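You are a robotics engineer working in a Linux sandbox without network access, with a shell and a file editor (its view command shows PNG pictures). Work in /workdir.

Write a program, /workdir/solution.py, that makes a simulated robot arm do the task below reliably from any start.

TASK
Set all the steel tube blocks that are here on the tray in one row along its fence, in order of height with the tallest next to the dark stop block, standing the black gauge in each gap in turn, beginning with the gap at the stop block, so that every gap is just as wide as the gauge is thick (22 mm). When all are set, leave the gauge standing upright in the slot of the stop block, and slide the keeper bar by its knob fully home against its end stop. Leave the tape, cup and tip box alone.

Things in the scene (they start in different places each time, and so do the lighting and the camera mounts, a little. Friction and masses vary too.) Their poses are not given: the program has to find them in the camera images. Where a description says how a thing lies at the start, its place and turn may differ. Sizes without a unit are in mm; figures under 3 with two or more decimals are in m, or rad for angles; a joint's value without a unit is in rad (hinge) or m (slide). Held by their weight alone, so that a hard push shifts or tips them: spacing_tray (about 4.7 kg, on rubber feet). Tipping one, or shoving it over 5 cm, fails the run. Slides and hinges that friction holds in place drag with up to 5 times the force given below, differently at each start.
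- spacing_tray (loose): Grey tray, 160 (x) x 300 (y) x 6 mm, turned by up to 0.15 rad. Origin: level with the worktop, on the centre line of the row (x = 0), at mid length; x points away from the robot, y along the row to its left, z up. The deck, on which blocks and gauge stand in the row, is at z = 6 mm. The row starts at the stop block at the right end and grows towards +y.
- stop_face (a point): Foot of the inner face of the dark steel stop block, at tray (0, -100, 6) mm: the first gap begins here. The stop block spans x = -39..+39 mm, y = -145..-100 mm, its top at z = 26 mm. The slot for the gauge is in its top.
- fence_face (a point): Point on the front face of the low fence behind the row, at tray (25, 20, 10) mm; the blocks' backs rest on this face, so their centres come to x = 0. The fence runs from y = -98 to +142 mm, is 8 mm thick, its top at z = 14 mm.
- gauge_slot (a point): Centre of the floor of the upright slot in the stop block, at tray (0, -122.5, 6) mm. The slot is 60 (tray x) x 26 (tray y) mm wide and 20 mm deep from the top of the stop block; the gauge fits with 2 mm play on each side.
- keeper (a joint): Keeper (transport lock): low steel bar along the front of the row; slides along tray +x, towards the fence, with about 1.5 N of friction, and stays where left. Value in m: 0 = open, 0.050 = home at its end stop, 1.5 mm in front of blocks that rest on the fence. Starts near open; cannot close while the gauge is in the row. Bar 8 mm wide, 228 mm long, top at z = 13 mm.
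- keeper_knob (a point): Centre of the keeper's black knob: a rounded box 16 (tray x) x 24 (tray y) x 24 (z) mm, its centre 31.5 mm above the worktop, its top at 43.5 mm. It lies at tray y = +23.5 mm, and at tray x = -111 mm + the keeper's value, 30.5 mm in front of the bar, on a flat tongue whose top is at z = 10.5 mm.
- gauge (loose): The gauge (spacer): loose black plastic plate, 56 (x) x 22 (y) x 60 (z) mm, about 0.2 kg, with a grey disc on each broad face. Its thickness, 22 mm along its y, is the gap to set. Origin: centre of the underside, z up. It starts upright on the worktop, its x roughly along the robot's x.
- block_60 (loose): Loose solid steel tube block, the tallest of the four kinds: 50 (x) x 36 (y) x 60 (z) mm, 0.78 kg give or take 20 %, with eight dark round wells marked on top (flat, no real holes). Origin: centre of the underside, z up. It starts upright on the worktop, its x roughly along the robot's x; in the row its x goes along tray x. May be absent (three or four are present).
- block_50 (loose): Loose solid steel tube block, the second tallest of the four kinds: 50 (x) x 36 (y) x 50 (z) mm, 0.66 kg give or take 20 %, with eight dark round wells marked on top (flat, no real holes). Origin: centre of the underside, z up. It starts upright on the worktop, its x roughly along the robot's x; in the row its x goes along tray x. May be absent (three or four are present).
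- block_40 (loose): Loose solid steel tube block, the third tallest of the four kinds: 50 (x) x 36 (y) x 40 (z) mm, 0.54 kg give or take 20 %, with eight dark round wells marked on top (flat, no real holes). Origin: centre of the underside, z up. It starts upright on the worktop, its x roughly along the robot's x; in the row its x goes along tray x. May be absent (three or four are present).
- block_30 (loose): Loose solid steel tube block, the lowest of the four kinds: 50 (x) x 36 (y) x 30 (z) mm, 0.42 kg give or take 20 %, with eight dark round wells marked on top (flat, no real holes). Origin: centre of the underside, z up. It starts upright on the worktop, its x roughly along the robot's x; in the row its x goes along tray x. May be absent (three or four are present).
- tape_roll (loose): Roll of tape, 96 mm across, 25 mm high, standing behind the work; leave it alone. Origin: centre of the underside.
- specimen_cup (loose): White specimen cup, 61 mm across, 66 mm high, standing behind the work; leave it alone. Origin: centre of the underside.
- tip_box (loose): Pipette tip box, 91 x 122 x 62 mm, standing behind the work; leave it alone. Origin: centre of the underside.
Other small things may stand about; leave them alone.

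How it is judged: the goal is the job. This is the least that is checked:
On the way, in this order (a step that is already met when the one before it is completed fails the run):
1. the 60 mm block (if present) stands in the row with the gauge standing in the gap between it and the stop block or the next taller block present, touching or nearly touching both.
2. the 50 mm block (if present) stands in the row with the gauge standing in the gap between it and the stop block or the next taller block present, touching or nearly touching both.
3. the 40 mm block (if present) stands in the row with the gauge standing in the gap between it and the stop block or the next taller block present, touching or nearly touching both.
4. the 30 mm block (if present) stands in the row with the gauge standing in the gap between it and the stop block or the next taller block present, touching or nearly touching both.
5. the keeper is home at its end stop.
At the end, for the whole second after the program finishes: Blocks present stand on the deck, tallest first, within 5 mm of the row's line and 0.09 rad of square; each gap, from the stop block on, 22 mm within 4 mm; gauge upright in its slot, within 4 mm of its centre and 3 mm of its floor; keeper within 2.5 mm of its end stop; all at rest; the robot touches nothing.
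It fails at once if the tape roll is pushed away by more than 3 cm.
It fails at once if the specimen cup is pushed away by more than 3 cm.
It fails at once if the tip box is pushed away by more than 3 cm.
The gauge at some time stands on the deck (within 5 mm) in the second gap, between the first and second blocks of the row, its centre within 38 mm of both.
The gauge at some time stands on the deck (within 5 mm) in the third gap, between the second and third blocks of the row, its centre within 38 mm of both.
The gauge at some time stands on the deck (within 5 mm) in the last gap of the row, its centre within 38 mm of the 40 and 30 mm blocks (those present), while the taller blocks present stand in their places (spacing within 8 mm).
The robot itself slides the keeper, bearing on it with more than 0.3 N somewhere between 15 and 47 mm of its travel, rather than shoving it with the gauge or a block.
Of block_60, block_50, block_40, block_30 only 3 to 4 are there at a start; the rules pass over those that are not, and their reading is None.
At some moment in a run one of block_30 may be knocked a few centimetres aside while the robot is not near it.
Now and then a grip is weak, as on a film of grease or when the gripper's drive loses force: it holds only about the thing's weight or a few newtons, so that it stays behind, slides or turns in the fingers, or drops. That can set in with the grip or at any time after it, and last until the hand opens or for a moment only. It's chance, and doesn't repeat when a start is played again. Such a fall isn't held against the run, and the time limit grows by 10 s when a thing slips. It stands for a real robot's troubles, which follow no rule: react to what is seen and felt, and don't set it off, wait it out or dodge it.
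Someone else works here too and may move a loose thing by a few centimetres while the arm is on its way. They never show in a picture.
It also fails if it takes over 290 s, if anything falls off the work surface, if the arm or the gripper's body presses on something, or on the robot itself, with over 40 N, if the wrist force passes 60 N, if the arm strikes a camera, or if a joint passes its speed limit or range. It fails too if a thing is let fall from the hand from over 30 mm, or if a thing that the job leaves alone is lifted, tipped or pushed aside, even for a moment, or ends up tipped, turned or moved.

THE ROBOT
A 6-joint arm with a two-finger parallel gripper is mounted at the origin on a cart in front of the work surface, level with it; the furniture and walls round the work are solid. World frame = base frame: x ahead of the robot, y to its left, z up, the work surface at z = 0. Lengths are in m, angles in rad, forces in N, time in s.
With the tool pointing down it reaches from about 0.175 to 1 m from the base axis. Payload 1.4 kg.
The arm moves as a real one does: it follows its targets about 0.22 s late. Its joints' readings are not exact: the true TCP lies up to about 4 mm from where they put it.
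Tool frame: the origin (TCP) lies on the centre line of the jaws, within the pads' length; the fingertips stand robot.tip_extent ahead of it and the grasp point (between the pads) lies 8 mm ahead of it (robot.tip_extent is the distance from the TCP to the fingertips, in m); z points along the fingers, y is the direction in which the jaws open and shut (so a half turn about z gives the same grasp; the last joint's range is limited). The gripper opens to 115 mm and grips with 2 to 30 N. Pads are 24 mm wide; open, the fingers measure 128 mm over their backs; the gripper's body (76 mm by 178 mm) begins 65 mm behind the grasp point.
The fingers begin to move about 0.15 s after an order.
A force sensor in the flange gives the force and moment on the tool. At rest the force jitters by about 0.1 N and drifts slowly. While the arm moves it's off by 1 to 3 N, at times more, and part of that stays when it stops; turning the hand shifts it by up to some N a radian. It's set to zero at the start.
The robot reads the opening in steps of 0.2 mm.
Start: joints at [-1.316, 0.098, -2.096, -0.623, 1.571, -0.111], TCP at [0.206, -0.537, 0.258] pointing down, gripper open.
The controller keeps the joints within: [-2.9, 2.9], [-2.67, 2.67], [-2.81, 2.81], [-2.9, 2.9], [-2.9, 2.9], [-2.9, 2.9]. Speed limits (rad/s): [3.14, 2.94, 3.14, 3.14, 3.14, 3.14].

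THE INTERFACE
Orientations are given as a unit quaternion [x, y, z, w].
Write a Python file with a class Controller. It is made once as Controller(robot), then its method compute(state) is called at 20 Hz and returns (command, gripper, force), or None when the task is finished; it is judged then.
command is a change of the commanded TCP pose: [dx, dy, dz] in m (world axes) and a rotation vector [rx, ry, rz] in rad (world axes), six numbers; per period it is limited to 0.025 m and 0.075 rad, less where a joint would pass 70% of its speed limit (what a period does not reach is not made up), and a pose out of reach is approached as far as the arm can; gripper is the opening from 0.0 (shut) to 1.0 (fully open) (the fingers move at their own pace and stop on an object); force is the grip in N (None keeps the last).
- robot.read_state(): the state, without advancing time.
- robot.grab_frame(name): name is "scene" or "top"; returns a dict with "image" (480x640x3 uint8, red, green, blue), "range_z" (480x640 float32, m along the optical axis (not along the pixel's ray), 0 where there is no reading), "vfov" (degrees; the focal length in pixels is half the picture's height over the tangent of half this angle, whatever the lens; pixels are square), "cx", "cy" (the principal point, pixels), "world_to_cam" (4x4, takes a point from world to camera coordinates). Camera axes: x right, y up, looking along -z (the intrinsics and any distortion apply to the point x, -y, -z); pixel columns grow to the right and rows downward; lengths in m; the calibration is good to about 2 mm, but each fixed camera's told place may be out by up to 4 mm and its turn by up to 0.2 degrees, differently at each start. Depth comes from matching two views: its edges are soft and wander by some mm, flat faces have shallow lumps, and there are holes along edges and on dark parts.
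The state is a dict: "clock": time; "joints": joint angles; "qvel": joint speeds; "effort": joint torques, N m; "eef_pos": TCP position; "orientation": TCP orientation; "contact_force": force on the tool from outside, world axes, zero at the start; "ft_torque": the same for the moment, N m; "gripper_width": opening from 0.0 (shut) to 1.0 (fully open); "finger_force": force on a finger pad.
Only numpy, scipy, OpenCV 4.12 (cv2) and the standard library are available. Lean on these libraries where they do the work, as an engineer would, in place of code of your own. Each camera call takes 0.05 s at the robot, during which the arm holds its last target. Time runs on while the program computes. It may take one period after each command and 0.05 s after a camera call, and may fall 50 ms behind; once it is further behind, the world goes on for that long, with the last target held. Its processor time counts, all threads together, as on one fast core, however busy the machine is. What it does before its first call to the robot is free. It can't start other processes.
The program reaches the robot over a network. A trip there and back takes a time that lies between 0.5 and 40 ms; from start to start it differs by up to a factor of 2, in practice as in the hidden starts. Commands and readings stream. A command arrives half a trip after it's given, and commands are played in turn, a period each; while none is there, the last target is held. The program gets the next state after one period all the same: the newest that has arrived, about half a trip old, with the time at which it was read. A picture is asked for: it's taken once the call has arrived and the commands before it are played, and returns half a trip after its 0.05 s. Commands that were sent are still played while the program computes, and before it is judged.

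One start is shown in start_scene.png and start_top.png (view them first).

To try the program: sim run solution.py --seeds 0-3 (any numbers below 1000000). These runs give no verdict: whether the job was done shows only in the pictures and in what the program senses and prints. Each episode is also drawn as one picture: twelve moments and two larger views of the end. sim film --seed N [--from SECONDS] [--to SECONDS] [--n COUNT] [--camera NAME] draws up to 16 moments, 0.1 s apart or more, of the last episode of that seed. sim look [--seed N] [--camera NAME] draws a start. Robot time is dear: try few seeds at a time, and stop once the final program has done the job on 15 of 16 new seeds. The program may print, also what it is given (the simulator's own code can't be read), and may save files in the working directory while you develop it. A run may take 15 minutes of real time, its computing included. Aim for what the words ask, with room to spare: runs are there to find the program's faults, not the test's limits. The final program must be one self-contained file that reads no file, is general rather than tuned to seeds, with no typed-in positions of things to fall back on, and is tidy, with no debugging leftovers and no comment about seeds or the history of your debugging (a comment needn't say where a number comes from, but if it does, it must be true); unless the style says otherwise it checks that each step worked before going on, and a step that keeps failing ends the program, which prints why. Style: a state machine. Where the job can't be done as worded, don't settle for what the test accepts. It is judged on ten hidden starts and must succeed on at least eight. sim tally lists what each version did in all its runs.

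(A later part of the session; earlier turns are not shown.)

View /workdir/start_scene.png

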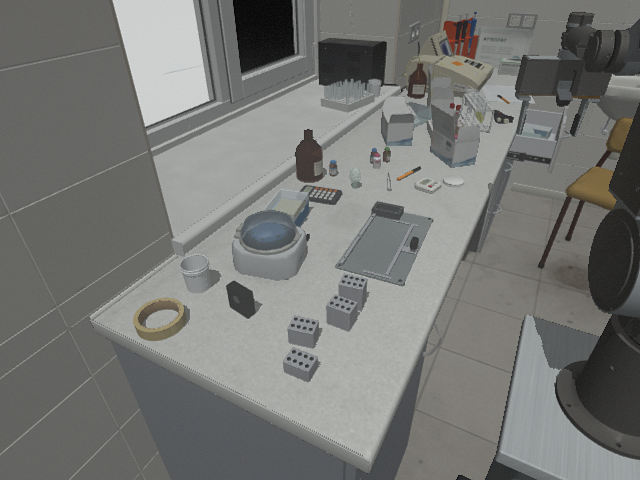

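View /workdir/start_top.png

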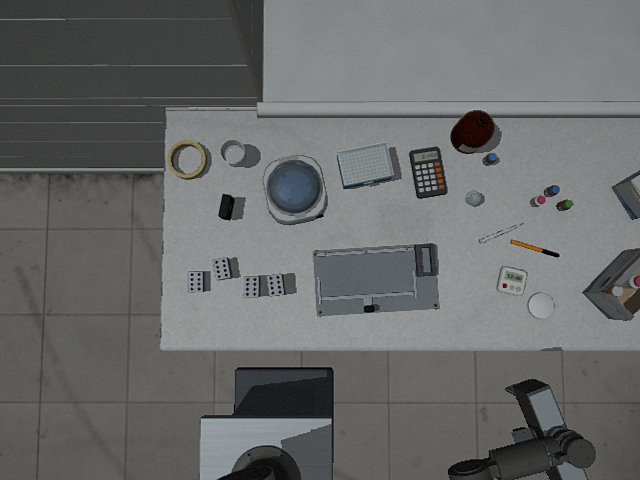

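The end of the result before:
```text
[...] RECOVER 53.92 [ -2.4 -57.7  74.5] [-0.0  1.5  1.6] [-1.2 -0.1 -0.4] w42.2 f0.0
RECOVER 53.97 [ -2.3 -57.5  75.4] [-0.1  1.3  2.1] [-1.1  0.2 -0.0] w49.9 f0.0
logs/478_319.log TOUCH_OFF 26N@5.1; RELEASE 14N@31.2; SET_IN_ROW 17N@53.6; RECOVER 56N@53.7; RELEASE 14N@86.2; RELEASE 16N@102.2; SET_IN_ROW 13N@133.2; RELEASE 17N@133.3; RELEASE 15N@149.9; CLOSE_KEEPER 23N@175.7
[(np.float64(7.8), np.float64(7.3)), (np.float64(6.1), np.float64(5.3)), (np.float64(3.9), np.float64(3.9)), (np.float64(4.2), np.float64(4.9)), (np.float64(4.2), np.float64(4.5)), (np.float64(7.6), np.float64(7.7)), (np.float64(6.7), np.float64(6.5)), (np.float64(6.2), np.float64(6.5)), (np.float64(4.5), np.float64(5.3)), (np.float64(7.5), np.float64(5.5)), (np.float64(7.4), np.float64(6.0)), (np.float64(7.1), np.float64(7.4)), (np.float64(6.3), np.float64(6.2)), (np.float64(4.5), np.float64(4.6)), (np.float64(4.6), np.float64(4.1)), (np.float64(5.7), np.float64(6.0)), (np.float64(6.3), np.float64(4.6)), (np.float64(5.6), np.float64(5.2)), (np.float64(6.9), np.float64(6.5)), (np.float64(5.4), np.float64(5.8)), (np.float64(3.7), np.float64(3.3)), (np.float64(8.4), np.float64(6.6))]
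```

```bash
cd /workdir && cat solution.py | head -c 29000
```

```bash
cd /workdir && cat solution.py | tail -c +29001; cat sh.py
```

```text
"""Space steel tube blocks along a tray's fence with a gauge, stow the gauge, close the keeper.

The top camera finds the things, a touch-off on the tray ties its coordinates to the arm's, and
contacts are made by feel. A state machine (class Controller) looks at the bench after each
step and works out the next one from what it sees, so whatever slipped or was knocked is redone.
Lengths are in m, angles in rad, forces in N. A pose is (x, y, yaw) on the worktop.
"""
from collections import Counter, deque
from copy import copy
from dataclasses import dataclass, replace

import cv2
import numpy as np
from scipy.optimize import linear_sum_assignment
from scipy.spatial.transform import Rotation

cv2.setNumThreads(1)
MM = 1e-3
DT = 0.05
UP = np.array([0.0, 0.0, 1.0])

# Things. Rectangles are (x from, x to, y from, y to); those of the tray are in its own frame.
BLOCK_X, BLOCK_Y = 50 * MM, 36 * MM
BLOCK_HEIGHTS = {"block_60": 60 * MM, "block_50": 50 * MM, "block_40": 40 * MM, "block_30": 30 * MM}
WELLS = MM * np.array([(x, y) for x in (-17.4, -5.8, 5.8, 17.4) for y in (-8.5, 8.5)])
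WELL_RADIUS = 3.3 * MM
GAUGE_X, GAUGE_Y, GAUGE_Z = 56 * MM, 22 * MM, 60 * MM
DECK, DECK_Z = MM * np.array([-120, 40, -150, 150]), 6 * MM
FENCE, FENCE_Z = MM * np.array([25, 33, -98, 142]), 14 * MM
STOP, STOP_Z = MM * np.array([-39, 39, -145, -100]), 26 * MM
SLOT = MM * np.array([-30, 30, -135.5, -109.5])
RAILS, RAIL_Z = MM * np.array([[-91, -26, -96, -91], [-91, -26, 138, 143]]), 10 * MM
DECK_SCREWS = MM * np.array([(-111, -141), (-111, 141)])
FENCE_SCREWS = MM * np.array([(29, -80), (29, 20), (29, 120)])
BAR, BAR_Z = MM * np.array([-84.5, -76.5, -90.5, 137.5]), 13 * MM  # with the keeper open
KNOB, KNOB_Z = MM * np.array([-119, -103, 11.5, 35.5]), 43.5 * MM
KEEPER_HOME = 50 * MM
ABOVE_ALL = DECK_Z + GAUGE_Z + 15 * MM  # fingertips this high clear any block or the gauge
STRAY = 60 * MM  # how far a thing that is knocked or moved may go
STEEL_WEIGHT = 128.0  # of a block, roughly, in N per m of its height
FENCE_FACE, STOP_FACE, SLOT_Y = FENCE[0], STOP[3], SLOT[2:].mean()

# The hand. Its footprints have x along the jaws; heights count from the fingertips.
OPENING, PAD_WIDTH, FINGER = 115 * MM, 24 * MM, 6.5 * MM
BODY, BODY_Z = MM * np.array([-89, 89, -38, 53]), 76 * MM  # with the bracket on its left side
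SENSOR_Z = 0.2  # from the force sensor down to about where a held thing is touched
LOOK_FROM = np.array([0.30, -0.08, 0.17])  # drawn back, so that both cameras see the work

# The part of the worktop that is mapped, and the size of a map cell.
AREA, CELL = np.array([0.33, 0.85, -0.60, 0.40]), 2 * MM


# ---------------------------------------------------------------------------------- geometry

def turn(yaw):
    c, s = np.cos(yaw), np.sin(yaw)
    return np.array([[c, -s], [s, c]])


def to_world(pose, xy):
    return np.asarray(xy) @ turn(pose[2]).T + pose[:2]


def to_local(pose, xy):
    return (np.asarray(xy) - pose[:2]) @ turn(pose[2])


def wrap_half(angle):
    """The same direction within +-90 degrees: things and jaws look alike after a half turn."""
    return (angle + np.pi / 2) % np.pi - np.pi / 2


def centred(size_x, size_y):
    return np.array([-size_x, size_x, -size_y, size_y]) / 2


def grown(rect, by):
    return rect + by * np.array([-1, 1, -1, 1])


def corners(pose, rect):
    return to_world(pose, rect[[[0, 2], [1, 2], [1, 3], [0, 3]]])


def depth_in(xy, rect):
    """How far points lie inside a rectangle (negative: outside)."""
    x, y = xy[..., 0], xy[..., 1]
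    return np.minimum(np.minimum(x - rect[0], rect[1] - x), np.minimum(y - rect[2], rect[3] - y))


def lattice(rect, step):
    """Evenly spaced points over a rectangle, symmetric about its centre: shape (nx, ny, 2)."""
    axes = [np.linspace(a, b, int(round((b - a) / step)) + 1) for a, b in (rect[:2], rect[2:])]
    return np.stack(np.meshgrid(*axes, indexing="ij"), -1)


def at_height(xy, z):
    return np.concatenate([xy, np.broadcast_to(z, xy.shape[:-1])[..., None]], -1)


def soft(distance, blur=1.5 * MM):
    """A step from 0 to 1 at distance 0, about as blurred as an edge in the top picture."""
    return 0.5 + 0.5 * np.tanh(distance / blur)


def spots(xy, centres, radius):
    return soft(radius - np.linalg.norm(xy[..., None, :] - centres, axis=-1).min(-1))


@dataclass
class Thing:
    """A block or the gauge: a box that stands on a surface at height `base`."""
    name: str
    pose: np.ndarray
    size: tuple
    base: float

    @property
    def top(self):
        return self.base + self.size[2]

    @property
    def rect(self):
        return centred(*self.size[:2])

    def crosswise(self):
        """The same box described with its x and y exchanged."""
        pose = np.r_[self.pose[:2], wrap_half(self.pose[2]) + np.pi / 2]
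        return Thing(self.name, pose, (self.size[1], self.size[0], self.size[2]), self.base)


# -------------------------------------------------------------------------------- perception

class View:
    """Frames of one camera averaged into a grey picture and a point per pixel."""

    def __init__(self, frames):
        first = frames[0]
        self.focal = first["image"].shape[0] / 2 / np.tan(np.radians(first["vfov"]) / 2)
        self.cx, self.cy = first["cx"], first["cy"]
        self.to_cam = np.array(first["world_to_cam"], float)
        self.grey = sum(cv2.cvtColor(f["image"], cv2.COLOR_RGB2GRAY).astype(np.float32)
                        for f in frames) / len(frames)
        self.log_grey = np.log(self.grey + 5)
        total = sum(f["range_z"] for f in frames)
        count = sum((f["range_z"] > 0).astype(np.float32) for f in frames)
        self.valid = count > 0
        around = cv2.blur(total, (5, 5)) / np.maximum(cv2.blur(count, (5, 5)), 1e-3)
        depth = np.where(self.valid, total / np.maximum(count, 1), around)
        depth = cv2.medianBlur(depth.astype(np.float32), 3)
        rows, cols = np.ogrid[:depth.shape[0], :depth.shape[1]]
        in_cam = np.dstack([depth * ((cols - self.cx) / self.focal).astype(np.float32),
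                            depth * ((self.cy - rows) / self.focal).astype(np.float32), -depth])
        self.points = cv2.transform(in_cam, np.linalg.inv(self.to_cam)[:3])
        self.valid = depth > 0.1

    def worktop_plane(self):
        """Coefficients of z = a x + b y + c for the worktop as this camera reports it."""
        p = self.points[::4, ::4].reshape(-1, 3)
        p = p[(depth_in(p, grown(AREA, -0.03)) > 0) & (abs(p[:, 2]) < 0.015)]
        basis = np.c_[p[:, :2], np.ones(len(p))]
        plane = np.array([0, 0, np.median(p[:, 2])])
        for band in (5 * MM, 3.5 * MM, 3 * MM):
            near = abs(basis @ plane - p[:, 2]) < band
            plane = np.linalg.lstsq(basis[near], p[near, 2], rcond=None)[0]
        return plane

    def level(self, plane):
        """Correct the camera's told pose so that the worktop comes out at z = 0."""
        fix = np.eye(4)
        fix[2, [0, 1, 3]] = -plane
        self.points = cv2.transform(self.points, fix[:3])
        self.to_cam = self.to_cam @ np.linalg.inv(fix)
        self.eye = np.linalg.inv(self.to_cam)[:3, 3]
        self.height = np.where(self.valid, self.points[..., 2], 0)
        return self

    def sample(self, picture, xyz):
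        """Values of a picture where the world points xyz, shape (m, n, 3), are seen."""
        c = cv2.transform(xyz.astype(np.float32), self.to_cam[:3])
        scale = np.float32(-self.focal) / c[..., 2]
        return cv2.remap(picture, np.float32(self.cx) + c[..., 0] * scale,
                         np.float32(self.cy) - c[..., 1] * scale, cv2.INTER_LINEAR,
                         borderMode=cv2.BORDER_REPLICATE)

    def median(self, picture, pose, rect, z):
        return float(np.median(self.sample(picture, at_height(to_world(pose, lattice(rect, CELL)), z))))


def correlation(samples, pattern):
    samples = samples - samples.mean(-1, keepdims=True)
    pattern = pattern - pattern.mean()
    return samples @ pattern / (np.linalg.norm(samples, axis=-1) * np.linalg.norm(pattern) + 1e-9)


def fit_pose(view, picture, xyz, pattern, pose, shift, twist, rounds=5):
    """Refine a pose so that the picture at a model's points xyz correlates best with a pattern."""
    steps = np.stack(np.meshgrid(*[(-1, 0, 1)] * 3), -1).reshape(-1, 3) * [shift, shift, twist]
    for i in range(2 * rounds):
        poses = pose + steps / 2 ** (i // 2)
        c, s = np.cos(poses[:, 2:]), np.sin(poses[:, 2:])
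        xy = np.stack([poses[:, :1] + c * xyz[:, 0] - s * xyz[:, 1],
                       poses[:, 1:2] + s * xyz[:, 0] + c * xyz[:, 1]], -1)
        score = correlation(view.sample(picture, at_height(xy, xyz[:, 2])), pattern)
        pose = poses[score.argmax()]
    return pose, score.max()


def search(view, picture, pattern, rect, step, z, yaws, area):
    """For each cell of an area, the best correlation with a pattern at height z, and its yaw."""
    reach = np.ceil(np.hypot(abs(rect[:2]).max(), abs(rect[2:]).max()) / step) * step
    cells = lattice(grown(area, reach), step)
    flat = view.sample(picture, at_height(cells, z))
    patch, scores = lattice(centred(2 * reach, 2 * reach), step), []
    for yaw in yaws:
        local = patch @ turn(yaw)
        inside = depth_in(local, rect) > 0
        values = pattern(local)
        kernel = np.where(inside, values - values[inside].mean(), 0).astype(np.float32)
        scores.append(cv2.matchTemplate(flat, kernel / np.square(kernel).sum(), cv2.TM_CCORR))
    n = len(patch) // 2
    return cells[n:-n, n:-n], np.max(scores, 0), np.asarray(yaws)[np.argmax(scores, 0)]


def peaks(cells, score, yaw, least, count):
    """Poses at the highest local maxima of a search."""
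    found = np.argwhere((score >= cv2.dilate(score, np.ones((11, 11)))) & (score > least))
    found = sorted(map(tuple, found), key=lambda ij: -score[ij])[:count]
    return [np.r_[cells[ij], yaw[ij]] for ij in found]


def tray_relief(xy):
    z = np.zeros(xy.shape[:-1])
    for rect, top in ((DECK, DECK_Z), (FENCE, FENCE_Z), (STOP, STOP_Z), (SLOT, DECK_Z)):
        z[depth_in(xy, rect) > 0] = top
    return z


def tray_marks():
    """Points on the tray's light strips and dark screws, and their contrast with the deck."""
    patches = []
    for strip, z in [(FENCE, FENCE_Z)] + [(rail, RAIL_Z) for rail in RAILS]:
        xy = lattice(grown(strip, 3.5 * MM), 1.5 * MM).reshape(-1, 2)
        xy = xy[(depth_in(xy, STOP) < -6 * MM) & (depth_in(xy, grown(DECK, -2 * MM)) > 0)]
        value = soft(depth_in(xy, strip)) - 1.5 * spots(xy, FENCE_SCREWS, 2 * MM)
        patches.append((at_height(xy, z), value))
    for screw in DECK_SCREWS:
        xy = screw + lattice(centred(12 * MM, 12 * MM), 1.2 * MM).reshape(-1, 2)
        patches.append((at_height(xy, DECK_Z), -1.5 * spots(xy, DECK_SCREWS, 3.5 * MM)))
    return np.vstack([p for p, _ in patches]), np.concatenate([v - v.mean() for _, v in patches])


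TRAY_MARKS = tray_marks()


def refine_tray(view, pose):
    """From a pose that is right within a few mm, the tray's pose and how well its marks match."""
    deck = view.median(view.log_grey, pose, MM * np.array([-110, -50, -140, -105]), DECK_Z)
    contrast = np.clip(view.log_grey - np.float32(deck), -0.5, 0.3)
    xyz, pattern = TRAY_MARKS
    tallest_near = cv2.dilate(view.height, np.ones((7, 7)))
    in_sight = view.sample(tallest_near, at_height(to_world(pose, xyz[None, :, :2]), xyz[:, 2]))[0] < 0.025
    if in_sight.mean() < 0.25:
        return pose, 0.0
    return fit_pose(view, contrast, xyz[in_sight], pattern[in_sight], pose, 2 * MM, 0.012)


def find_tray(view):
    """The tray's pose, from its relief and dark stop block, and how well its marks match there."""
    low = np.where(view.height < 0.035, np.maximum(view.height, -3 * MM), DECK_Z)
    worktop = np.median(view.log_grey[abs(view.points[..., 2]) < 2 * MM])
    cue = np.minimum(low, STOP_Z) + 0.01 * np.clip(np.float32(worktop) - view.log_grey, 0, 1)
    found = search(view, cue.astype(np.float32), tray_relief, grown(DECK, 0.015), 4 * MM, 10 * MM,
                   np.arange(-0.24, 0.25, 0.03), grown(AREA, -0.1))
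    fits = [refine_tray(view, pose) for pose in peaks(*found, 0.3, 3)]
    return max(fits, key=lambda fit: fit[1], default=(None, 0.0))


def find_keeper(view, tray):
    """The keeper's travel, from its light bar and black knob."""
    travels = np.arange(-4 * MM, KEEPER_HOME + 4 * MM, 0.2 * MM)
    score = 0
    for part, z, margin, sign in ((BAR, BAR_Z, (2, -8), 1), (KNOB, KNOB_Z, (5, -4), -0.5)):
        xy = lattice(part + MM * np.repeat(margin, 2) * [-1, 1, -1, 1], 1.5 * MM).reshape(-1, 2)
        seen = to_world(tray, xy + np.c_[travels, 0 * travels][:, None])
        score += sign * correlation(view.sample(view.grey, at_height(seen, z)), soft(depth_in(xy, part)))
    return travels[score.argmax()]


def support(tray, pose):
    """Height of the surface under a thing."""
    return DECK_Z if depth_in(to_local(tray, pose[:2]), DECK) > 0 else 0.0


def on_surface(view, pose, rect, z):
    """Slide a face found at an assumed height along the camera's ray to where the depth puts it."""
    seen = view.sample(view.points, at_height(to_world(pose, lattice(rect, CELL)), z))
    top = np.median(seen[..., 2])
    eye = view.eye
    return np.r_[eye[:2] + (pose[:2] - eye[:2]) * (eye[2] - top) / (eye[2] - z), pose[2]], top


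def find_blocks(view, tray):
    """Pose and height above its support of every upright block, found by its eight wells."""
    face = centred(BLOCK_X - 4 * MM, BLOCK_Y - 4 * MM)
    wells = cv2.morphologyEx(view.log_grey, cv2.MORPH_BLACKHAT, np.ones((5, 5)))
    wells[(view.height < 0.02) | (view.height > 0.085)] = 0
    found = search(view, wells, lambda xy: spots(xy, WELLS, WELL_RADIUS), face, 2.5 * MM, 0.048,
                   np.radians(np.arange(-90, 90, 10)), AREA)
    xy = lattice(face, 1.5 * MM).reshape(-1, 2)
    pattern = -spots(xy, WELLS, WELL_RADIUS)
    core = grown(face, -5 * MM)
    pitch_x, pitch_y = WELLS[3] - WELLS[0]
    fits = []
    for peak in peaks(*found, 0.3, 10):
        # The wells repeat, so the search can be out by one row of them.
        for shift in ((0, 0), (pitch_x, 0), (-pitch_x, 0), (0, pitch_y), (0, -pitch_y)):
            pose, top = on_surface(view, np.r_[to_world(peak, shift), peak[2]], core, 0.048)
            pose, match = fit_pose(view, view.log_grey, at_height(xy, top), pattern, pose, 1.5 * MM, 0.06, 2)
            fits.append((match, top, pose))
    blocks = []
    for match, top, pose in sorted(fits, key=lambda fit: -fit[0]):
        if match > 0.6 and top > 0.02 and all(np.linalg.norm(pose[:2] - other[:2]) > 0.03 for other, _ in blocks):
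            top = view.median(view.height, pose, core, top)
            pose, match = fit_pose(view, view.log_grey, at_height(xy, top), pattern, pose, 1 * MM, 0.03, 4)
            if match > 0.65:
                blocks.append((pose, top - support(tray, pose)))
    return blocks


def find_gauge(view, tray):
    """The upright gauge, found by its black top, or None."""
    face = centred(GAUGE_X, GAUGE_Y)
    worktop = np.median(view.grey[abs(view.points[..., 2]) < 2 * MM])
    dark = (view.grey < 0.45 * worktop) & (view.height > GAUGE_Z - 10 * MM) & (view.height < 0.14)
    found = search(view, dark.astype(np.float32), lambda xy: soft(depth_in(xy, face)),
                   grown(face, 5 * MM), 3 * MM, GAUGE_Z, np.radians(np.arange(-90, 90, 10)), AREA)
    xy = lattice(grown(face, 4 * MM), 1.5 * MM).reshape(-1, 2)
    core = grown(face, -6 * MM)
    best, best_match = None, 0.6
    for pose in peaks(*found, 0.45, 3):
        pose, top = on_surface(view, pose, core, GAUGE_Z)
        base = support(tray, pose)
        if top - GAUGE_Z > base + 6 * MM:
            if base == 0 and top - GAUGE_Z > FENCE_Z:
                continue
            base = top - GAUGE_Z  # it stands on a part of the tray or on a block in the row
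        shade = view.median(view.grey, pose, core, base + GAUGE_Z)
        alike = np.exp(-np.square((view.log_grey - np.float32(np.log(shade + 5))) / 0.3))
        used = xy
        if base == 0:
            # Its sides may be as dark as its top; on the light worktop its far edges are enough.
            downwards = -to_local(pose, view.eye[:2]) * GAUGE_Z / (view.eye[2] - top)
            on_side = np.max([depth_in(xy + k * downwards, face) for k in (0.4, 0.7, 1)], 0)
            used = xy[(depth_in(xy, face) > 3 * MM) | (on_side < depth_in(xy, face) + 2 * MM)]
        pose, match = fit_pose(view, alike, at_height(used, base + GAUGE_Z),
                               soft(depth_in(used, grown(face, -1 * MM))), pose, 2 * MM, 0.06)
        beyond_ends = to_world(pose, np.outer((-1, 1), (GAUGE_X / 2 + 14 * MM, 0)))
        stands_free = view.sample(view.height, at_height(beyond_ends[None], top)).min() < top - 25 * MM
        if stands_free and match > best_match:
            best, best_match = Thing("gauge", pose, (GAUGE_X, GAUGE_Y, GAUGE_Z), base), match
    return best


def has_left(before, after, thing):
    """Whether a camera now sees past the place where it saw a thing before."""
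    on_it = (before.height > thing.top - 15 * MM) & (before.height < thing.top + 8 * MM)
    on_it[on_it] = depth_in(to_local(thing.pose, before.points[on_it, :2]), grown(thing.rect, 8 * MM)) > 0
    on_it = (cv2.erode(on_it.astype(np.uint8), np.ones((3, 3))) > 0) & after.valid
    return on_it.sum() > 20 and np.mean(after.height[on_it] < before.height[on_it] - 10 * MM) > 0.08


class Bench:
    """What one look showed: the tray, keeper and things, and a height map of everything else."""

    def __init__(self, view, tray, keeper, things):
        self.tray, self.keeper, self.things = tray, keeper, things
        slid = keeper * np.array([1, 1, 0, 0])
        self.fixtures = [(corners(tray, rect), z) for rect, z in
                         [(DECK, DECK_Z), (FENCE, FENCE_Z), (STOP, STOP_Z), (BAR + slid, BAR_Z),
                          (KNOB + slid, KNOB_Z)] + [(rail, RAIL_Z) for rail in RAILS]]
        arm = (view.height > 0.1) & (view.points[..., 0] < LOOK_FROM[0] + BODY[1] + 0.03)
        arm = cv2.dilate(arm.astype(np.uint8), np.ones((9, 9))) > 0
        points = view.points[view.valid & ~arm & (depth_in(view.points, grown(AREA, -CELL)) > 0)]
        seen = np.full(lattice(AREA, CELL).shape[:2], -1, np.float32)
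        np.maximum.at(seen, tuple(self.cell(points[:, :2]).T), points[:, 2])
        seen = cv2.morphologyEx(seen, cv2.MORPH_CLOSE, np.ones((3, 3)))
        solid = cv2.morphologyEx((seen > -0.015).astype(np.uint8), cv2.MORPH_CLOSE, np.ones((25, 25)))
        self.to_edge = CELL * cv2.distanceTransform(np.pad(solid, 1), cv2.DIST_L2, 3)[1:-1, 1:-1]
        self.clutter = np.where(seen > 8 * MM, seen, 0)
        self.clutter[self.mask(corners(tray, grown(DECK, 6 * MM))) & (seen < 20 * MM)] = 0
        for pose, rect in [(tray, STOP), (tray, KNOB + slid)] + [(t.pose, t.rect) for t in things.values()]:
            self.clutter[self.mask(corners(pose, grown(rect, 9 * MM)))] = 0

    @staticmethod
    def cell(xy):
        return np.rint((xy - AREA[::2]) / CELL).astype(np.int32)

    def mask(self, outline):
        canvas = np.zeros(self.to_edge.shape, np.uint8)
        cv2.fillConvexPoly(canvas, cv2.convexHull(np.ascontiguousarray(self.cell(outline)[:, ::-1])), 1)
        return canvas > 0

    def well_on_worktop(self, xy, margin):
        return depth_in(xy, AREA) > 0 and self.to_edge[tuple(self.cell(xy))] > margin

    def things_in(self, outline, ignore=None):
        return [t for t in self.things.values()
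                if t.name != ignore and overlap(outline, corners(t.pose, t.rect))]

    def highest(self, outline, ignore=None):
        """The highest top within the convex hull of some points."""
        return max([self.clutter[self.mask(outline)].max(initial=0)]
                   + [z for shape, z in self.fixtures if overlap(outline, shape)]
                   + [t.top for t in self.things_in(outline, ignore)])

    def lowest_tips(self, poses, parts, margin, ignore=None):
        """Fingertip height at which the hand's parts just skim what lies between two poses."""
        poses = np.linspace(poses[0], poses[-1], 5)
        return max(self.highest(np.vstack([corners(p, grown(rect, margin)) for p in poses]), ignore) - z
                   for rect, z in parts)

    def doubting(self, names):
        """A copy in which the named things take up all the room they may have strayed into."""
        other = copy(self)
        other.things = {n: replace(t, size=np.add(t.size, (2 * STRAY, 2 * STRAY, 0))) if n in names else t
                        for n, t in self.things.items()}
        return other

    def row_pose(self, x, y):
        return np.r_[to_world(self.tray, (x, y)), self.tray[2]]

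    def on_tray(self, thing):
        """A thing's pose in the tray's frame."""
        return np.r_[to_local(self.tray, thing.pose[:2]), wrap_half(thing.pose[2] - self.tray[2])]


def overlap(a, b):
    hulls = [cv2.convexHull((points / MM).astype(np.float32)) for points in (a, b)]
    return cv2.intersectConvexConvex(*hulls)[0] > 0


def hand_parts(opening):
    """Footprints of the fingers and the body, each with its height above the fingertips."""
    return [(centred(opening + 2 * FINGER, PAD_WIDTH), 0.0), (BODY, BODY_Z)]


# ------------------------------------------------------------------------------------ motion

class Setback(Exception):
    """A step did not work; the program lets go, looks again and retries."""


class GiveUp(Exception):
    """The job cannot be finished."""


class Arm:
    """Motions of the downward-pointing hand, as generators that yield one command a period.

    Positions are those of the point between the fingertips, in the top camera's coordinates.
    """
    BUMP_FORCE = 10.0

    def __init__(self, tip_extent, state):
        self.offset = np.array([0, 0, tip_extent])  # the arm's TCP reading minus that position
        self.forces, self.pad_forces = deque(maxlen=6), deque(maxlen=3)
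        self.opening, self.grip = OPENING, 20.0
        self.held_width = None   # the opening while a thing is held
        self.unloaded = 0.0      # the upward force reading just before it was gripped
        self.sense(state)
        self.resync()

    def sense(self, state):
        self.state = state
        # Side forces follow from the moment, which is far less noisy than the force reading.
        moment = state["ft_torque"]
        self.forces.append([-moment[1] / SENSOR_Z, moment[0] / SENSOR_Z, state["contact_force"][2]])
        self.pad_forces.append(state["finger_force"])
        self.width = state["gripper_width"] * OPENING

    @property
    def position(self):
        return self.state["eef_pos"] - self.offset

    @property
    def pose(self):
        return np.r_[self.target[:2], self.yaw]

    def force(self, samples=6):
        return np.mean(list(self.forces)[-samples:], 0)

    def resync(self):
        """Take the readings of the arm at rest as its commanded pose."""
        self.target = self.position
        self.attitude = Rotation.from_quat(self.state["orientation"])
        jaws = self.attitude.apply([0, -1, 0])
        self.yaw = np.arctan2(jaws[1], jaws[0])

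    def correct(self, error):
        """Learn that the hand is `error` further along than its position says."""
        self.offset = self.offset - error
        self.target = self.target + error

    def reachable_yaw(self, pose):
        """Of the two hand yaws that fit a pose, one that suits the last joint's range."""
        yaw = wrap_half(pose[2] - 0.6) + 0.6
        return yaw if yaw > np.arctan2(pose[1], pose[0]) - 1.3 else yaw + np.pi

    def step(self, target, yaw=None):
        self.yaw = self.yaw if yaw is None else yaw
        wanted = Rotation.from_euler("xz", [np.pi, self.yaw - np.pi / 2])
        twist = (wanted * self.attitude.inv()).as_rotvec()
        twist *= 0.07 / max(np.linalg.norm(twist), 0.07)
        shift = target - self.target
        shift *= 0.024 / max(np.linalg.norm(shift), 0.024)
        self.target = self.target + shift
        self.attitude = Rotation.from_rotvec(twist) * self.attitude
        yield np.r_[shift, twist], self.opening / OPENING, self.grip
        if self.held_width and self.width < self.held_width - 4 * MM:
            # Open and rise at once, so that the fingers do not come down on it.
            self.set_fingers(self.held_width + 14 * MM)
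            yield from self.halt(UP * max(self.target[2] - self.position[2], 20 * MM))
            raise Setback("it slipped out of the fingers")

    def wait(self, seconds):
        for _ in range(round(seconds / DT)):
            yield from self.step(self.target)

    def halt(self, back=0.0):
        """Take back the part of the command that the arm has not yet followed."""
        goal = self.position + back
        while np.linalg.norm(goal - self.target) > 1e-6:
            yield from self.step(goal)

    def move(self, goal, speed, yaw=None, guarded=True):
        """Move in a straight line with smooth ramps; meeting something is a setback."""
        start, start_yaw, rest = self.target, self.yaw, self.force()
        way, twist = goal - start, 0.0 if yaw is None else yaw - start_yaw
        cruise = max(np.linalg.norm(way) / speed, abs(twist) / 1.1, DT)
        ramp = np.hanning(int(np.clip(speed, 0.08, 0.3) / 0.6 / DT) + 3)
        pace = np.convolve(np.ones(int(np.ceil(cruise / DT))), ramp[1:-1])
        for share in np.cumsum(pace) / pace.sum():
            yield from self.step(start + share * way, start_yaw + share * twist)
            push = self.force(1) - rest
            if guarded and np.linalg.norm(push) > self.BUMP_FORCE:
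                yield from self.halt(2 * MM * push / np.linalg.norm(push))
                raise Setback("the hand met something")

    def feel(self, direction, legs, back=0.0):
        """Creep along a direction, by legs of (distance, speed, force that counts as contact).

        On contact, stop `back` short of it and return where it was; without, return None.
        """
        rest = self.force()
        plan = []
        for distance, speed, force in legs:
            if distance > 0:
                count = int(np.ceil(distance / speed / DT))
                plan += [(distance / count, force)] * count
        for advance, force in plan + [(0.0, legs[-1][2])] * 6:
            yield from self.step(self.target + advance * direction)
            samples = 2 if direction[2] and force < 2.5 else 1  # the upward force is the noisy one
            if (rest - self.force(samples)) @ direction > force:
                contact = self.position
                yield from self.step(self.target + ((contact - self.target) @ direction - back) * direction)
                return contact
        return None

    def set_fingers(self, opening, grip=20.0):
        self.held_width, self.opening, self.grip = None, opening, grip

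    def await_fingers(self):
        """Wait until the fingers have started and come to rest."""
        yield from self.wait(0.25)
        for _ in range(40):
            before = self.width
            yield from self.wait(0.1)
            if abs(self.width - before) < 0.3 * MM:
                return


# ----------------------------------------------------------------------------- state machine

@dataclass
class Job:
    """Bring a thing to a goal: in the row, in the slot, or aside, out of the way."""
    thing: Thing
    place: str                # "row", "slot" or "aside"
    goal: np.ndarray = None
    hand: np.ndarray = None   # the hand's pose for taking it
    opening: float = 0.0      # and its opening
    depth: float = 0.0        # how far the fingertips reach below its top
    aside: float = 0.0        # how far left of its centre the fingers hold it
    short: float = 0.0        # how far short of the fence it is set down, to be pushed the rest
    slack: float = 0.0        # how far it has to push the gauge before that is snug

    @property
    def hang(self):
        """Distance from the fingertips down to its underside."""
        return self.thing.size[2] - self.depth

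    @property
    def parts(self):
        return hand_parts(self.thing.size[0]) + [(self.thing.rect - [0, 0, self.aside, self.aside], -self.hang)]

    def hand_pose(self, pose, x=0.0, y=0.0):
        return np.r_[to_world(pose, (x, y + self.aside)), pose[2]]


class Controller:
    """Each state is a method that yields its commands, if any, and returns the next state's name."""
    HOLDING = ("CARRY", "SET_IN_ROW", "SET_IN_SLOT", "SET_ASIDE")
    MAX_TRIES = 6
    FAST, CARRY, CREEP = 0.35, 0.16, 0.013   # speeds, m/s
    EDGE_ROOM = STRAY + 10 * MM   # block_30 may be knocked, which must not send it over the worktop's edge
    STAND_OFF = MM * np.array([-2.0, 4.5])   # a thing comes down this far from its place in the row

    def __init__(self, robot):
        self.robot = robot
        self.states = {
```

```text
   "SURVEY": self.survey, "PLAN": self.plan, "TOUCH_OFF": self.touch_off,
            "PICK": self.pick, "CARRY": self.carry, "SET_IN_ROW": self.set_in_row,
            "SET_IN_SLOT": self.set_in_slot, "SET_ASIDE": self.set_aside, "RELEASE": self.release,
            "PUSH_TO_FENCE": self.push_to_fence, "CLOSE_KEEPER": self.close_keeper,
            "OPEN_KEEPER": self.open_keeper, "RECOVER": self.recover,
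        }
        self.arm = self.bench = self.job = None
        self.views = {}         # what each camera saw at the last survey
        self.planes = {}        # the worktop as each camera reports it
        self.row = []           # the blocks that are here, tallest first
        self.gauged = set()     # those seen set snugly against the gauge
        self.lost = None        # the thing last let go of in a setback, as it stood before
        self.touched_off = False
        self.keeper_stopped = False   # whether its end stop has been felt where it should be
        self.tries = Counter()
        self.machine = self.run()

    def compute(self, state):
        if self.arm is None:
            self.arm = Arm(self.robot.tip_extent, state)
        else:
            self.arm.sense(state)
        return next(self.machine, None)

    def run(self):
        state = "SURVEY"
        while state != "DONE":
            try:
                outcome = self.states[state]()
                state = outcome if isinstance(outcome, str) else (yield from outcome)
            except Setback as setback:
                self.say(f"{state} went wrong: {setback}")
                if state in self.HOLDING:
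                    self.lost = self.job.thing
                state = "RECOVER"
            except GiveUp as reason:
                self.say(f"giving up: {reason}")
                return
        self.say("done")

    def say(self, text):
        print(f"[{self.arm.state['clock']:5.1f} s] {text}")

    def attempt(self, what):
        self.tries[what] += 1
        if self.tries[what] > self.MAX_TRIES:
            raise GiveUp(f"could not {what} in {self.MAX_TRIES} tries")
        self.say(what)

    # ---- looking

    def look(self, camera, frames):
        view = View([self.robot.grab_frame(camera) for _ in range(frames)])
        if camera not in self.planes:
            self.planes[camera] = view.worktop_plane()
        return view.level(self.planes[camera])

    def moved_since_survey(self, things):
        """Names of those of some things that either camera sees to have left their places."""
        now = {camera: self.look(camera, 1) for camera in self.views} if things else {}
        return [t.name for t in things if any(has_left(self.views[c], now[c], t) for c in now)]

    def locate_tray(self, view):
        """The tray's pose. The first fit, of the bare tray, stands unless it has clearly moved."""
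        known = self.bench.tray if self.bench else None
        fits = [refine_tray(view, known)] if self.bench else []
        if not fits or fits[0][1] < 0.5:
            fits.append(find_tray(view))
        pose, match = max(fits, key=lambda fit: fit[1])
        if match < 0.4 or (self.bench and abs(corners(pose, DECK) - corners(known, DECK)).max() < 2 * MM):
            return known
        return pose

    def locate_things(self, view, tray):
        """The gauge and the blocks by name; blocks are told apart by their heights."""
        seen = find_blocks(view, tray)
        names = self.row if 0 < len(seen) <= len(self.row) else list(BLOCK_HEIGHTS)
        misfit = abs(np.subtract.outer([height for _, height in seen], [BLOCK_HEIGHTS[n] for n in names]))
        things = [Thing(names[j], seen[i][0], (BLOCK_X, BLOCK_Y, BLOCK_HEIGHTS[names[j]]),
                        support(tray, seen[i][0]))
                  for i, j in zip(*linear_sum_assignment(misfit ** 2)) if misfit[i, j] < 13 * MM]
        return {t.name: t for t in things + [find_gauge(view, tray)] if t}

    def survey(self):
        """Draw the hand back and find everything."""
        arm = self.arm
        first = self.bench is None
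        if not first:
            yield from self.travel(np.r_[LOOK_FROM[:2], 0.0], LOOK_FROM[2])
        for _ in range(3):
            yield from arm.wait(0.3)
            self.views = {"scene": self.look("scene", 1), "top": self.look("top", 3)}
            view = self.views["top"]
            tray = self.locate_tray(view)
            if tray is None:
                trouble = "cannot find the tray"
                continue
            things = self.locate_things(view, tray)
            self.row = [n for n in BLOCK_HEIGHTS if n in things or n in self.row]
            missing = [n for n in self.row + ["gauge"] if n not in things]
            missing += ["a third block"] * (len(self.row) < 3)
            if not missing:
                self.bench = Bench(view, tray, find_keeper(view, tray), things)
                yield from arm.wait(2 * DT)
                if first or np.linalg.norm(arm.position - arm.target) > 3 * MM:
                    arm.resync()
                return "PLAN"
            trouble = f"cannot see {', '.join(missing)} standing upright"
        raise GiveUp(trouble)

    # ---- deciding

    def stands_at(self, name, x, y, within, square):
        thing = self.bench.things[name]
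        error = abs(self.bench.on_tray(thing) - (x, y, 0))
        return thing.base == DECK_Z and bool(np.all(error < (*within, square)))

    def plan(self):
        """Choose the next step: the first block that is not right, then gauge, then keeper."""
        bench = self.bench
        if not self.touched_off:
            self.attempt("touch off on the tray")
            return "TOUCH_OFF"
        low = bench.things.get("block_30")
        if low and not self.gauged and not bench.well_on_worktop(low.pose[:2], self.EDGE_ROOM):
            return self.assign(Job(low, "aside"), "move block_30 in from the edge")
        gauge, gauge_x = bench.things["gauge"], FENCE_FACE - GAUGE_X / 2
        edge, gaps = STOP_FACE, []
        for name in self.row:
            block = bench.things[name]
            gauge_y, block_y = edge + GAUGE_Y / 2, edge + GAUGE_Y + BLOCK_Y / 2
            in_gap = self.stands_at("gauge", gauge_x, gauge_y, (5 * MM, 4 * MM), 0.1)
            if in_gap and self.stands_at(name, 0, block_y, (3 * MM, 1.8 * MM), 0.05):
                self.gauged.add(name)
                # The faces on either side place the gauge better than its own dark outline does.
                gauge.pose = bench.row_pose(gauge_x, (edge + bench.on_tray(block)[1] - BLOCK_Y / 2) / 2)
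            if name in self.gauged and self.stands_at(name, 0, block_y, (3.5 * MM, 2.7 * MM), 0.065):
                gaps.append(bench.on_tray(block)[1] - BLOCK_Y / 2 - edge)
                edge += gaps[-1] + BLOCK_Y
                continue
            self.gauged.discard(name)
            if bench.keeper > 15 * MM:
                self.attempt("open the keeper")
                return "OPEN_KEEPER"
            if not in_gap:
                return self.assign(Job(gauge, "row", bench.row_pose(gauge_x, gauge_y)),
                                   f"stand the gauge in the gap for {name}")
            slack = max(bench.on_tray(gauge)[1] - gauge_y - 1 * MM, 0)
            return self.assign(Job(block, "row", bench.row_pose(0, block_y), slack=slack),
                               f"set {name} against the gauge")
        if not self.stands_at("gauge", 0, SLOT_Y, (6 * MM, 6 * MM), 0.15):
            return self.assign(Job(gauge, "slot", bench.row_pose(0, SLOT_Y)), "stand the gauge in its slot")
        if not self.keeper_stopped or bench.keeper < KEEPER_HOME - 3.5 * MM:
            self.attempt("close the keeper")
            return "CLOSE_KEEPER"
        self.say(f"gaps {np.round(np.array(gaps) / MM, 1)} mm, keeper seen at {bench.keeper / MM:.1f} mm")
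        return "DONE"

    def assign(self, job, what):
        """Start a job, or first move aside what is in its way or cannot be gripped where it is."""
        bench = self.bench
        if job.place == "row":
            room = job.thing.rect + [-12 * MM, 8 * MM, 5 * MM, self.STAND_OFF[1] + 3 * MM]
            in_the_way = bench.things_in(corners(job.goal, room), job.thing.name)
            if in_the_way:
                other = in_the_way[0]
                job, what = Job(other, "aside", self.spot_in_row(other, job)), f"move {other.name} aside"
        if self.may_lean(job.thing):
            job, what = Job(job.thing, "aside"), f"stand {job.thing.name} on the flat"
        self.lost = None
        crosswise = Job(job.thing.crosswise(), "aside")
        for play, option in ((11, job), (7, job), (11, crosswise), (7, crosswise), (4, job), (4, crosswise)):
            if self.choose_grasp(option, play * MM):
                break
        else:
            raise GiveUp(f"no room for the hand round {job.thing.name}")
        if option is crosswise:
            what = f"move {job.thing.name} into the open"
        if option.goal is None:
            option.goal = self.spot_on_worktop(option.thing, bench.tray[2] + np.pi / 2 * (option is crosswise))
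        self.attempt(what)
        self.job = option
        return "PICK"

    def may_lean(self, thing):
        """Whether a thing has just left the hand out of turn and may stand across a low step."""
        if not self.lost or self.lost.name != thing.name:
            return False
        stayed_behind = np.linalg.norm(thing.pose[:2] - self.lost.pose[:2]) < 4 * MM
        around = corners(thing.pose, centred(thing.size[0] / 2, thing.size[1] + 32 * MM))
        on_deck = depth_in(to_local(self.bench.tray, around), DECK) > 0
        on_strip = any(overlap(around, shape) for shape, z in self.bench.fixtures if DECK_Z < z <= FENCE_Z)
        return not stayed_behind and (on_strip or on_deck.any() != on_deck.all())

    def spot_in_row(self, thing, job):
        """A place for a thing a little beyond a job's goal, or None if there is no room there."""
        bench = self.bench
        y = to_local(bench.tray, job.goal[:2])[1] + (job.thing.size[1] + thing.size[1]) / 2 + 10 * MM
        pose = bench.row_pose(FENCE_FACE - thing.size[0] / 2 - 4 * MM, y)
        free = (y + thing.size[1] / 2 < FENCE[3] + 2 * MM
                and not bench.things_in(corners(pose, grown(thing.rect, 6 * MM)), thing.name)
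                and bench.highest(corners(pose, grown(BODY, 6 * MM)), thing.name) < BODY_Z + 0.01)
        return pose if free else None

    def spot_on_worktop(self, thing, yaw):
        """The nearest place with room for the hand all round, on the side the blocks come from.

        Elsewhere on the worktop lie things too flat to show in the depth picture.
        """
        bench = self.bench
        places = lattice(AREA, 0.015).reshape(-1, 2)
        places = places[to_local(bench.tray, places)[:, 1] > DECK[3]]
        places = places[np.argsort(np.linalg.norm(places - thing.pose[:2], axis=1))]
        for room in (0.03, 0.015):
            for xy in places:
                square = np.r_[xy, bench.tray[2]]
                if (bench.well_on_worktop(xy, self.EDGE_ROOM + 0.015)
                        and bench.highest(corners(square, grown(centred(0.08, 0.036), room)), thing.name) == 0
                        and bench.lowest_tips([square, np.r_[xy, yaw]], [(BODY, BODY_Z)], 0.01) <= 0):
                    return np.r_[xy, yaw]
        raise GiveUp(f"no room to move {thing.name} aside")

    def choose_grasp(self, job, play):
        """Fill in a job's grasp, with some play at each finger; False if the hand has no room."""
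        bench, thing = self.bench, job.thing
        pose = np.r_[thing.pose[:2], self.arm.reachable_yaw(thing.pose)]
        fence_x = FENCE_FACE - thing.size[0] / 2
        x, y, yaw = bench.on_tray(thing)
        if abs(x - fence_x) < 2.5 * MM and abs(yaw) < 0.06 and FENCE[2] < y < FENCE[3]:
            pose = bench.row_pose(fence_x, y)  # it rests on the fence, which is known better
        job.opening = thing.size[0] + 2 * play
        finger = np.array([job.opening, job.opening + 2 * FINGER, -PAD_WIDTH, PAD_WIDTH]) / 2
        parts = [(finger, 0), (-finger[[1, 0, 3, 2]], 0), (grown(BODY, 3 * MM), BODY_Z)]
        # The pads are wider than the gauge: keep them off the face that has to touch the row.
        offsets = (3.5 * MM,) if thing.size[1] < PAD_WIDTH else (0.0, 4 * MM, -4 * MM)
        for job.depth in (min(20 * MM, thing.size[2] - (FENCE_Z - DECK_Z) - 5 * MM), 14 * MM):
            for job.aside in offsets:
                job.hand = job.hand_pose(pose)
                if bench.lowest_tips([job.hand], parts, 0.4 * play, thing.name) < thing.top - job.depth - 2.5 * MM:
                    return True
        return False

    def choose_route(self, bench, end):
        """Waypoints and fingertip height for the carry: low, and so round things if need be."""
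        job, start = self.job, self.arm.pose
        gate = np.r_[to_world(end, (0, 10 * MM)), end[2]]
        routes = [[end], [gate, end]]
        for lane in np.arange(min(start[0], end[0]) - 0.1, max(start[0], end[0]) + 0.1, 0.02):
            first = np.array([lane, start[1], start[2]])
            if bench.well_on_worktop(first[:2], 0.05) and start[1] > gate[1] + 0.06:
                routes += [[first, gate, end], [first, np.array([lane, gate[1] + 0.03, end[2]]), gate, end]]

        def height(route):
            legs = zip([start] + route, route)
            return max(bench.lowest_tips([a, b], job.parts, 0 if a is gate else 8 * MM, job.thing.name)
                       for a, b in legs) + 9 * MM

        def cost(route, z):
            length = np.linalg.norm(np.diff([start] + route, axis=0)[:, :2], axis=1).sum()
            return length + 0.04 * len(route) + 10 * z

        return min(((route, height(route)) for route in routes), key=lambda option: cost(*option))

    # ---- moving

    def travel(self, pose, z):
        """Take the empty hand over everything to a pose, and down to height z."""
        arm = self.arm
        parts = hand_parts(max(arm.width, arm.opening))
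        clear = max(self.bench.lowest_tips([arm.pose, pose], parts, 0.03) + 0.015, ABOVE_ALL)
        if arm.target[2] < clear:
            yield from arm.move(np.r_[arm.target[:2], clear], 0.15)
        yield from arm.move(np.r_[pose[:2], max(clear, z)], self.FAST, pose[2])
        if z < clear:
            yield from arm.move(np.r_[pose[:2], z], 0.1)

    def tray_axes(self):
        return np.c_[turn(self.bench.tray[2]).T, np.zeros(2)]

    def touch_off(self):
        """Feel the deck, the stop face and the fence with shut fingers to learn the arm's offset."""
        arm, bench = self.arm, self.bench
        across, along = self.tray_axes()
        room = 16 * MM  # the most by which camera and arm can disagree
        arm.set_fingers(0.0)
        yield from self.travel(bench.row_pose(FENCE_FACE - FINGER - room, STOP_FACE + PAD_WIDTH / 2 + room),
                               STOP_Z + 10 * MM)
        yield from arm.move(np.r_[arm.target[:2], DECK_Z + 12 * MM], 0.04)
        yield from arm.wait(0.3)
        error = np.zeros(3)
        for direction, back, expected in ((-UP, 3 * MM, -DECK_Z),
                                          (-along, 3 * MM, -STOP_FACE - PAD_WIDTH / 2),
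                                          (across, 3 * MM, FENCE_FACE - FINGER)):
            contact = yield from arm.feel(direction, [(2 * room, 0.01, 2.5)], back)
            if contact is None:
                raise Setback("the tray is not where it was seen")
            error += direction * (expected - (contact - np.r_[bench.tray[:2], 0]) @ direction)
            yield from arm.wait(0.5)
        if np.linalg.norm(error) > room:
            raise Setback("touch and sight disagree about the tray")
        arm.correct(error)
        self.touched_off = True
        yield from arm.move(np.r_[arm.target[:2], ABOVE_ALL], 0.15)
        return "PLAN"

    def pick(self):
        """Go over the thing, see that it is still there, and grip it."""
        arm, job = self.arm, self.job
        arm.set_fingers(job.opening)
        yield from self.travel(job.hand, max(job.thing.top + 8 * MM, ABOVE_ALL))
        yield from arm.wait(0.2)
        moved = self.moved_since_survey(self.bench.things_in(corners(job.hand, centred(0.22, 0.16))))
        if moved:
            raise Setback(f"{moved[0]} has been moved")
        yield from arm.move(np.r_[job.hand[:2], job.thing.top + 8 * MM], 0.08)
        descent = [(11 * MM, self.CREEP, 4.0), (job.depth - 3 * MM, 0.02, 4.0)]
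        if (yield from arm.feel(-UP, descent, 15 * MM)) is not None:
            raise Setback("a finger came down on something")
        arm.unloaded = arm.force()[2]
        arm.set_fingers(0.0, 20.0 if job.thing.name == "gauge" else 30.0)
        yield from arm.await_fingers()
        if abs(arm.width - job.thing.size[0]) > 3 * MM:
            raise Setback(f"the fingers shut to {arm.width / MM:.0f} mm")
        arm.held_width = arm.width
        return "CARRY"

    def carry(self):
        """Lift the thing and take it to just above where it is to come down."""
        arm, bench, job = self.arm, self.bench, self.job
        end = job.hand_pose(job.goal)
        if job.place == "row":
            # Where something tall behind the tray is in the way of the hand's body, stop short.
            for job.short in np.arange(0, 30 * MM, 5 * MM):
                end = job.hand_pose(job.goal, self.STAND_OFF[0] - job.short, self.STAND_OFF[1] + job.slack)
                if bench.lowest_tips([end], [(BODY, BODY_Z)], 6 * MM, job.thing.name) < DECK_Z + job.hang - 4 * MM:
                    break
        yield from arm.move(arm.target + 8 * MM * UP, 0.05, guarded=False)
        yield from arm.wait(0.3)
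        least = 0.55 * STEEL_WEIGHT * job.thing.size[2] if job.thing.name != "gauge" else -np.inf
        if arm.unloaded - arm.force(3)[2] < least or max(arm.pad_forces) < 0.8 * arm.grip:
            raise Setback("the grip does not hold it")
        loose = [t for t in bench.things.values() if t.base == 0 and t.name != job.thing.name]
        doubtful = self.moved_since_survey(loose) + [t.name for t in loose if t.name == "block_30"]
        route, z = self.choose_route(bench.doubting(doubtful), end)
        yield from arm.move(np.r_[arm.target[:2], max(z, arm.target[2] + 4 * MM)], 0.1)
        yield from arm.wait(0.15)
        for pose in route:
            yield from arm.move(np.r_[pose[:2], arm.target[2]], self.CARRY, pose[2])
        yield from arm.wait(0.2)
        return {"row": "SET_IN_ROW", "slot": "SET_IN_SLOT", "aside": "SET_ASIDE"}[job.place]

    def lower(self, z, back):
        """Lower the held thing's underside to z, feeling in case it has slid down in the fingers."""
        arm, job = self.arm, self.job
        slow_from = z + job.thing.size[2] + 4 * MM
        if arm.target[2] > slow_from + 3 * MM:
            yield from arm.move(np.r_[arm.target[:2], slow_from], 0.1)
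        return (yield from arm.feel(-UP, [(arm.target[2] - z - job.hang, 0.018, 3.5)], back))

    def seat(self):
        """Let the held thing down the last few mm until it stands."""
        if (yield from self.arm.feel(-UP, [(8 * MM, 0.006, 1.5)], 0.6 * MM)) is None:
            raise Setback("found nothing under it")

    def set_in_row(self):
        """Just above the deck, slide the thing up to the row, then to the fence, and seat it."""
        arm, job = self.arm, self.job
        across, along = self.tray_axes()
        contact = yield from self.lower(DECK_Z + 3 * MM, 2 * MM)
        if contact is not None:
            # It has slid down in the fingers, unless it stopped higher than that allows.
            if contact[2] > DECK_Z + job.thing.size[2]:
                raise Setback("it came down on something")
            yield from arm.wait(0.6)
        yield from arm.wait(0.15)
        # A block slides under about 1 N, so the touch is light; the gauge alone takes less.
        light = 0.45 if job.thing.name == "gauge" else 0.8
        way = self.STAND_OFF[1] + job.slack
        free = way if job.slack else 1.5 * MM
        yield from arm.feel(-along, [(free, 0.007, 1.5), (way + 4 * MM - free, 0.003, light)], 0.15 * MM)
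        if not job.short:
            contact = yield from arm.feel(across, [(6 * MM, 0.005, 1.2)], 0.3 * MM)
            if contact is None:
                raise Setback("did not feel the fence")
            error = (np.r_[job.goal[:2], 0] - contact) @ across
            if abs(error) < 2.5 * MM:
                arm.correct(error * across)
        yield from self.seat()
        return "RELEASE"

    def set_in_slot(self):
        """Lower the gauge into the slot, trying a little to each side if it lands on the rim."""
        arm, job = self.arm, self.job
        centre = arm.target[:2]
        for shift in MM * np.array([(0, 0), (0, 2.5), (0, -2.5), (2.5, 0), (-2.5, 0), (0, 5), (0, -5)]):
            if shift.any():
                yield from arm.move(np.r_[centre + turn(job.goal[2]) @ shift, arm.target[2]], 0.02)
                yield from arm.wait(0.3)
            if (yield from self.lower(STOP_Z - 4 * MM, 3 * MM)) is None:
                yield from arm.feel(-UP, [(arm.target[2] - job.hang - DECK_Z - 2 * MM, 0.02, 5.0)])
                yield from self.seat()
                return "RELEASE"
            yield from arm.wait(0.3)
        raise Setback("the gauge does not go into the slot")

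    def set_aside(self):
        if (yield from self.lower(support(self.bench.tray, self.job.goal) + 3 * MM, 0.6 * MM)) is None:
            yield from self.seat()
        return "RELEASE"

    def let_go(self):
        """Open the fingers and lift them clear of everything that can stand between them."""
        arm = self.arm
        yield from arm.wait(0.25)
        arm.set_fingers(min(self.job.thing.size[0] + 14 * MM, OPENING))
        yield from arm.await_fingers()
        yield from arm.move(np.r_[arm.target[:2], max(arm.target[2], ABOVE_ALL)], 0.15)

    def release(self):
        yield from self.let_go()
        return "PUSH_TO_FENCE" if self.job.short else "SURVEY"

    def push(self, x, y, z, sign, distance, drag):
        """With shut fingers at height z, push a face at tray (x, y) across the tray to its stop.

        The stop is expected after `distance`; until then the thing resists with at most `drag`.
        Returns the tray x at which the face stopped.
        """
        arm = self.arm
        direction, lead = sign * self.tray_axes()[0], 6 * MM
        arm.set_fingers(0.0, 30.0)
        yield from self.travel(self.bench.row_pose(x - sign * (FINGER + lead), y), max(KNOB_Z, z + 0.02) + 6 * MM)
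        yield from arm.await_fingers()
        if (yield from arm.feel(-UP, [(arm.target[2] - z, self.CREEP, 4.0)], 15 * MM)) is not None:
            raise Setback("the fingers came down on something")
        contact = yield from arm.feel(direction, [(lead + distance - 4 * MM, 0.025, drag + 4.0),
                                                  (8 * MM, 0.004, drag + 3.0)], 4 * MM)
        yield from arm.wait(0.55)
        yield from arm.move(np.r_[arm.target[:2], ABOVE_ALL], 0.15)
        if contact is None:
            raise Setback("felt no stop")
        return to_local(self.bench.tray, contact[:2])[0] + sign * FINGER

    def push_to_fence(self):
        job = self.job
        x, y = to_local(self.bench.tray, job.goal[:2])
        distance = job.short - self.STAND_OFF[0]
        yield from self.push(x - job.thing.size[0] / 2 - distance, y, BAR_Z + 6 * MM, 1, distance, 6.0)
        return "SURVEY"

    def close_keeper(self):
        travel = self.bench.keeper
        face = yield from self.push(KNOB[0] + travel, KNOB[2:].mean(), 0.026, 1, KEEPER_HOME - travel, 8.0)
        self.keeper_stopped = face > KNOB[0] + KEEPER_HOME - 2.5 * MM
        return "SURVEY"

    def open_keeper(self):
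        travel = self.bench.keeper
        self.keeper_stopped = False
        yield from self.push(KNOB[1] + travel, KNOB[2:].mean(), 0.026, -1, travel, 8.0)
        return "SURVEY"

    def recover(self):
        """Stand down whatever is still held, free the hand and look again."""
        arm = self.arm
        self.tries["recover"] += 1
        if self.tries["recover"] > 3 * self.MAX_TRIES:
            raise GiveUp("too many steps went wrong")
        yield from arm.wait(0.3)
        if arm.held_width:
            yield from arm.feel(-UP, [(arm.target[2] - self.job.hang + 3 * MM, self.CREEP, 3.0)])
            yield from self.let_go()
        else:
            if arm.opening == 0 and arm.width > 5 * MM:
                arm.set_fingers(min(arm.width + 14 * MM, OPENING))
                yield from arm.await_fingers()
            yield from arm.move(np.r_[arm.target[:2], max(arm.target[2], ABOVE_ALL)], 0.1, guarded=False)
        return "SURVEY"
import sys,re
L=open('out.txt').read().split('\n')
for i,l in enumerate(L):
    if 'keeper' in l and 'off' in l and not ('done' in L[i+1] or 'giving' in L[i+1] or 'went wrong' in L[i-1] or '-v' in sys.argv): continue
    if '-v' not in sys.argv and re.search(r'\] (touch off|stand the|set block|close the)|printed|drawn',l): continue
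    print(l)
```

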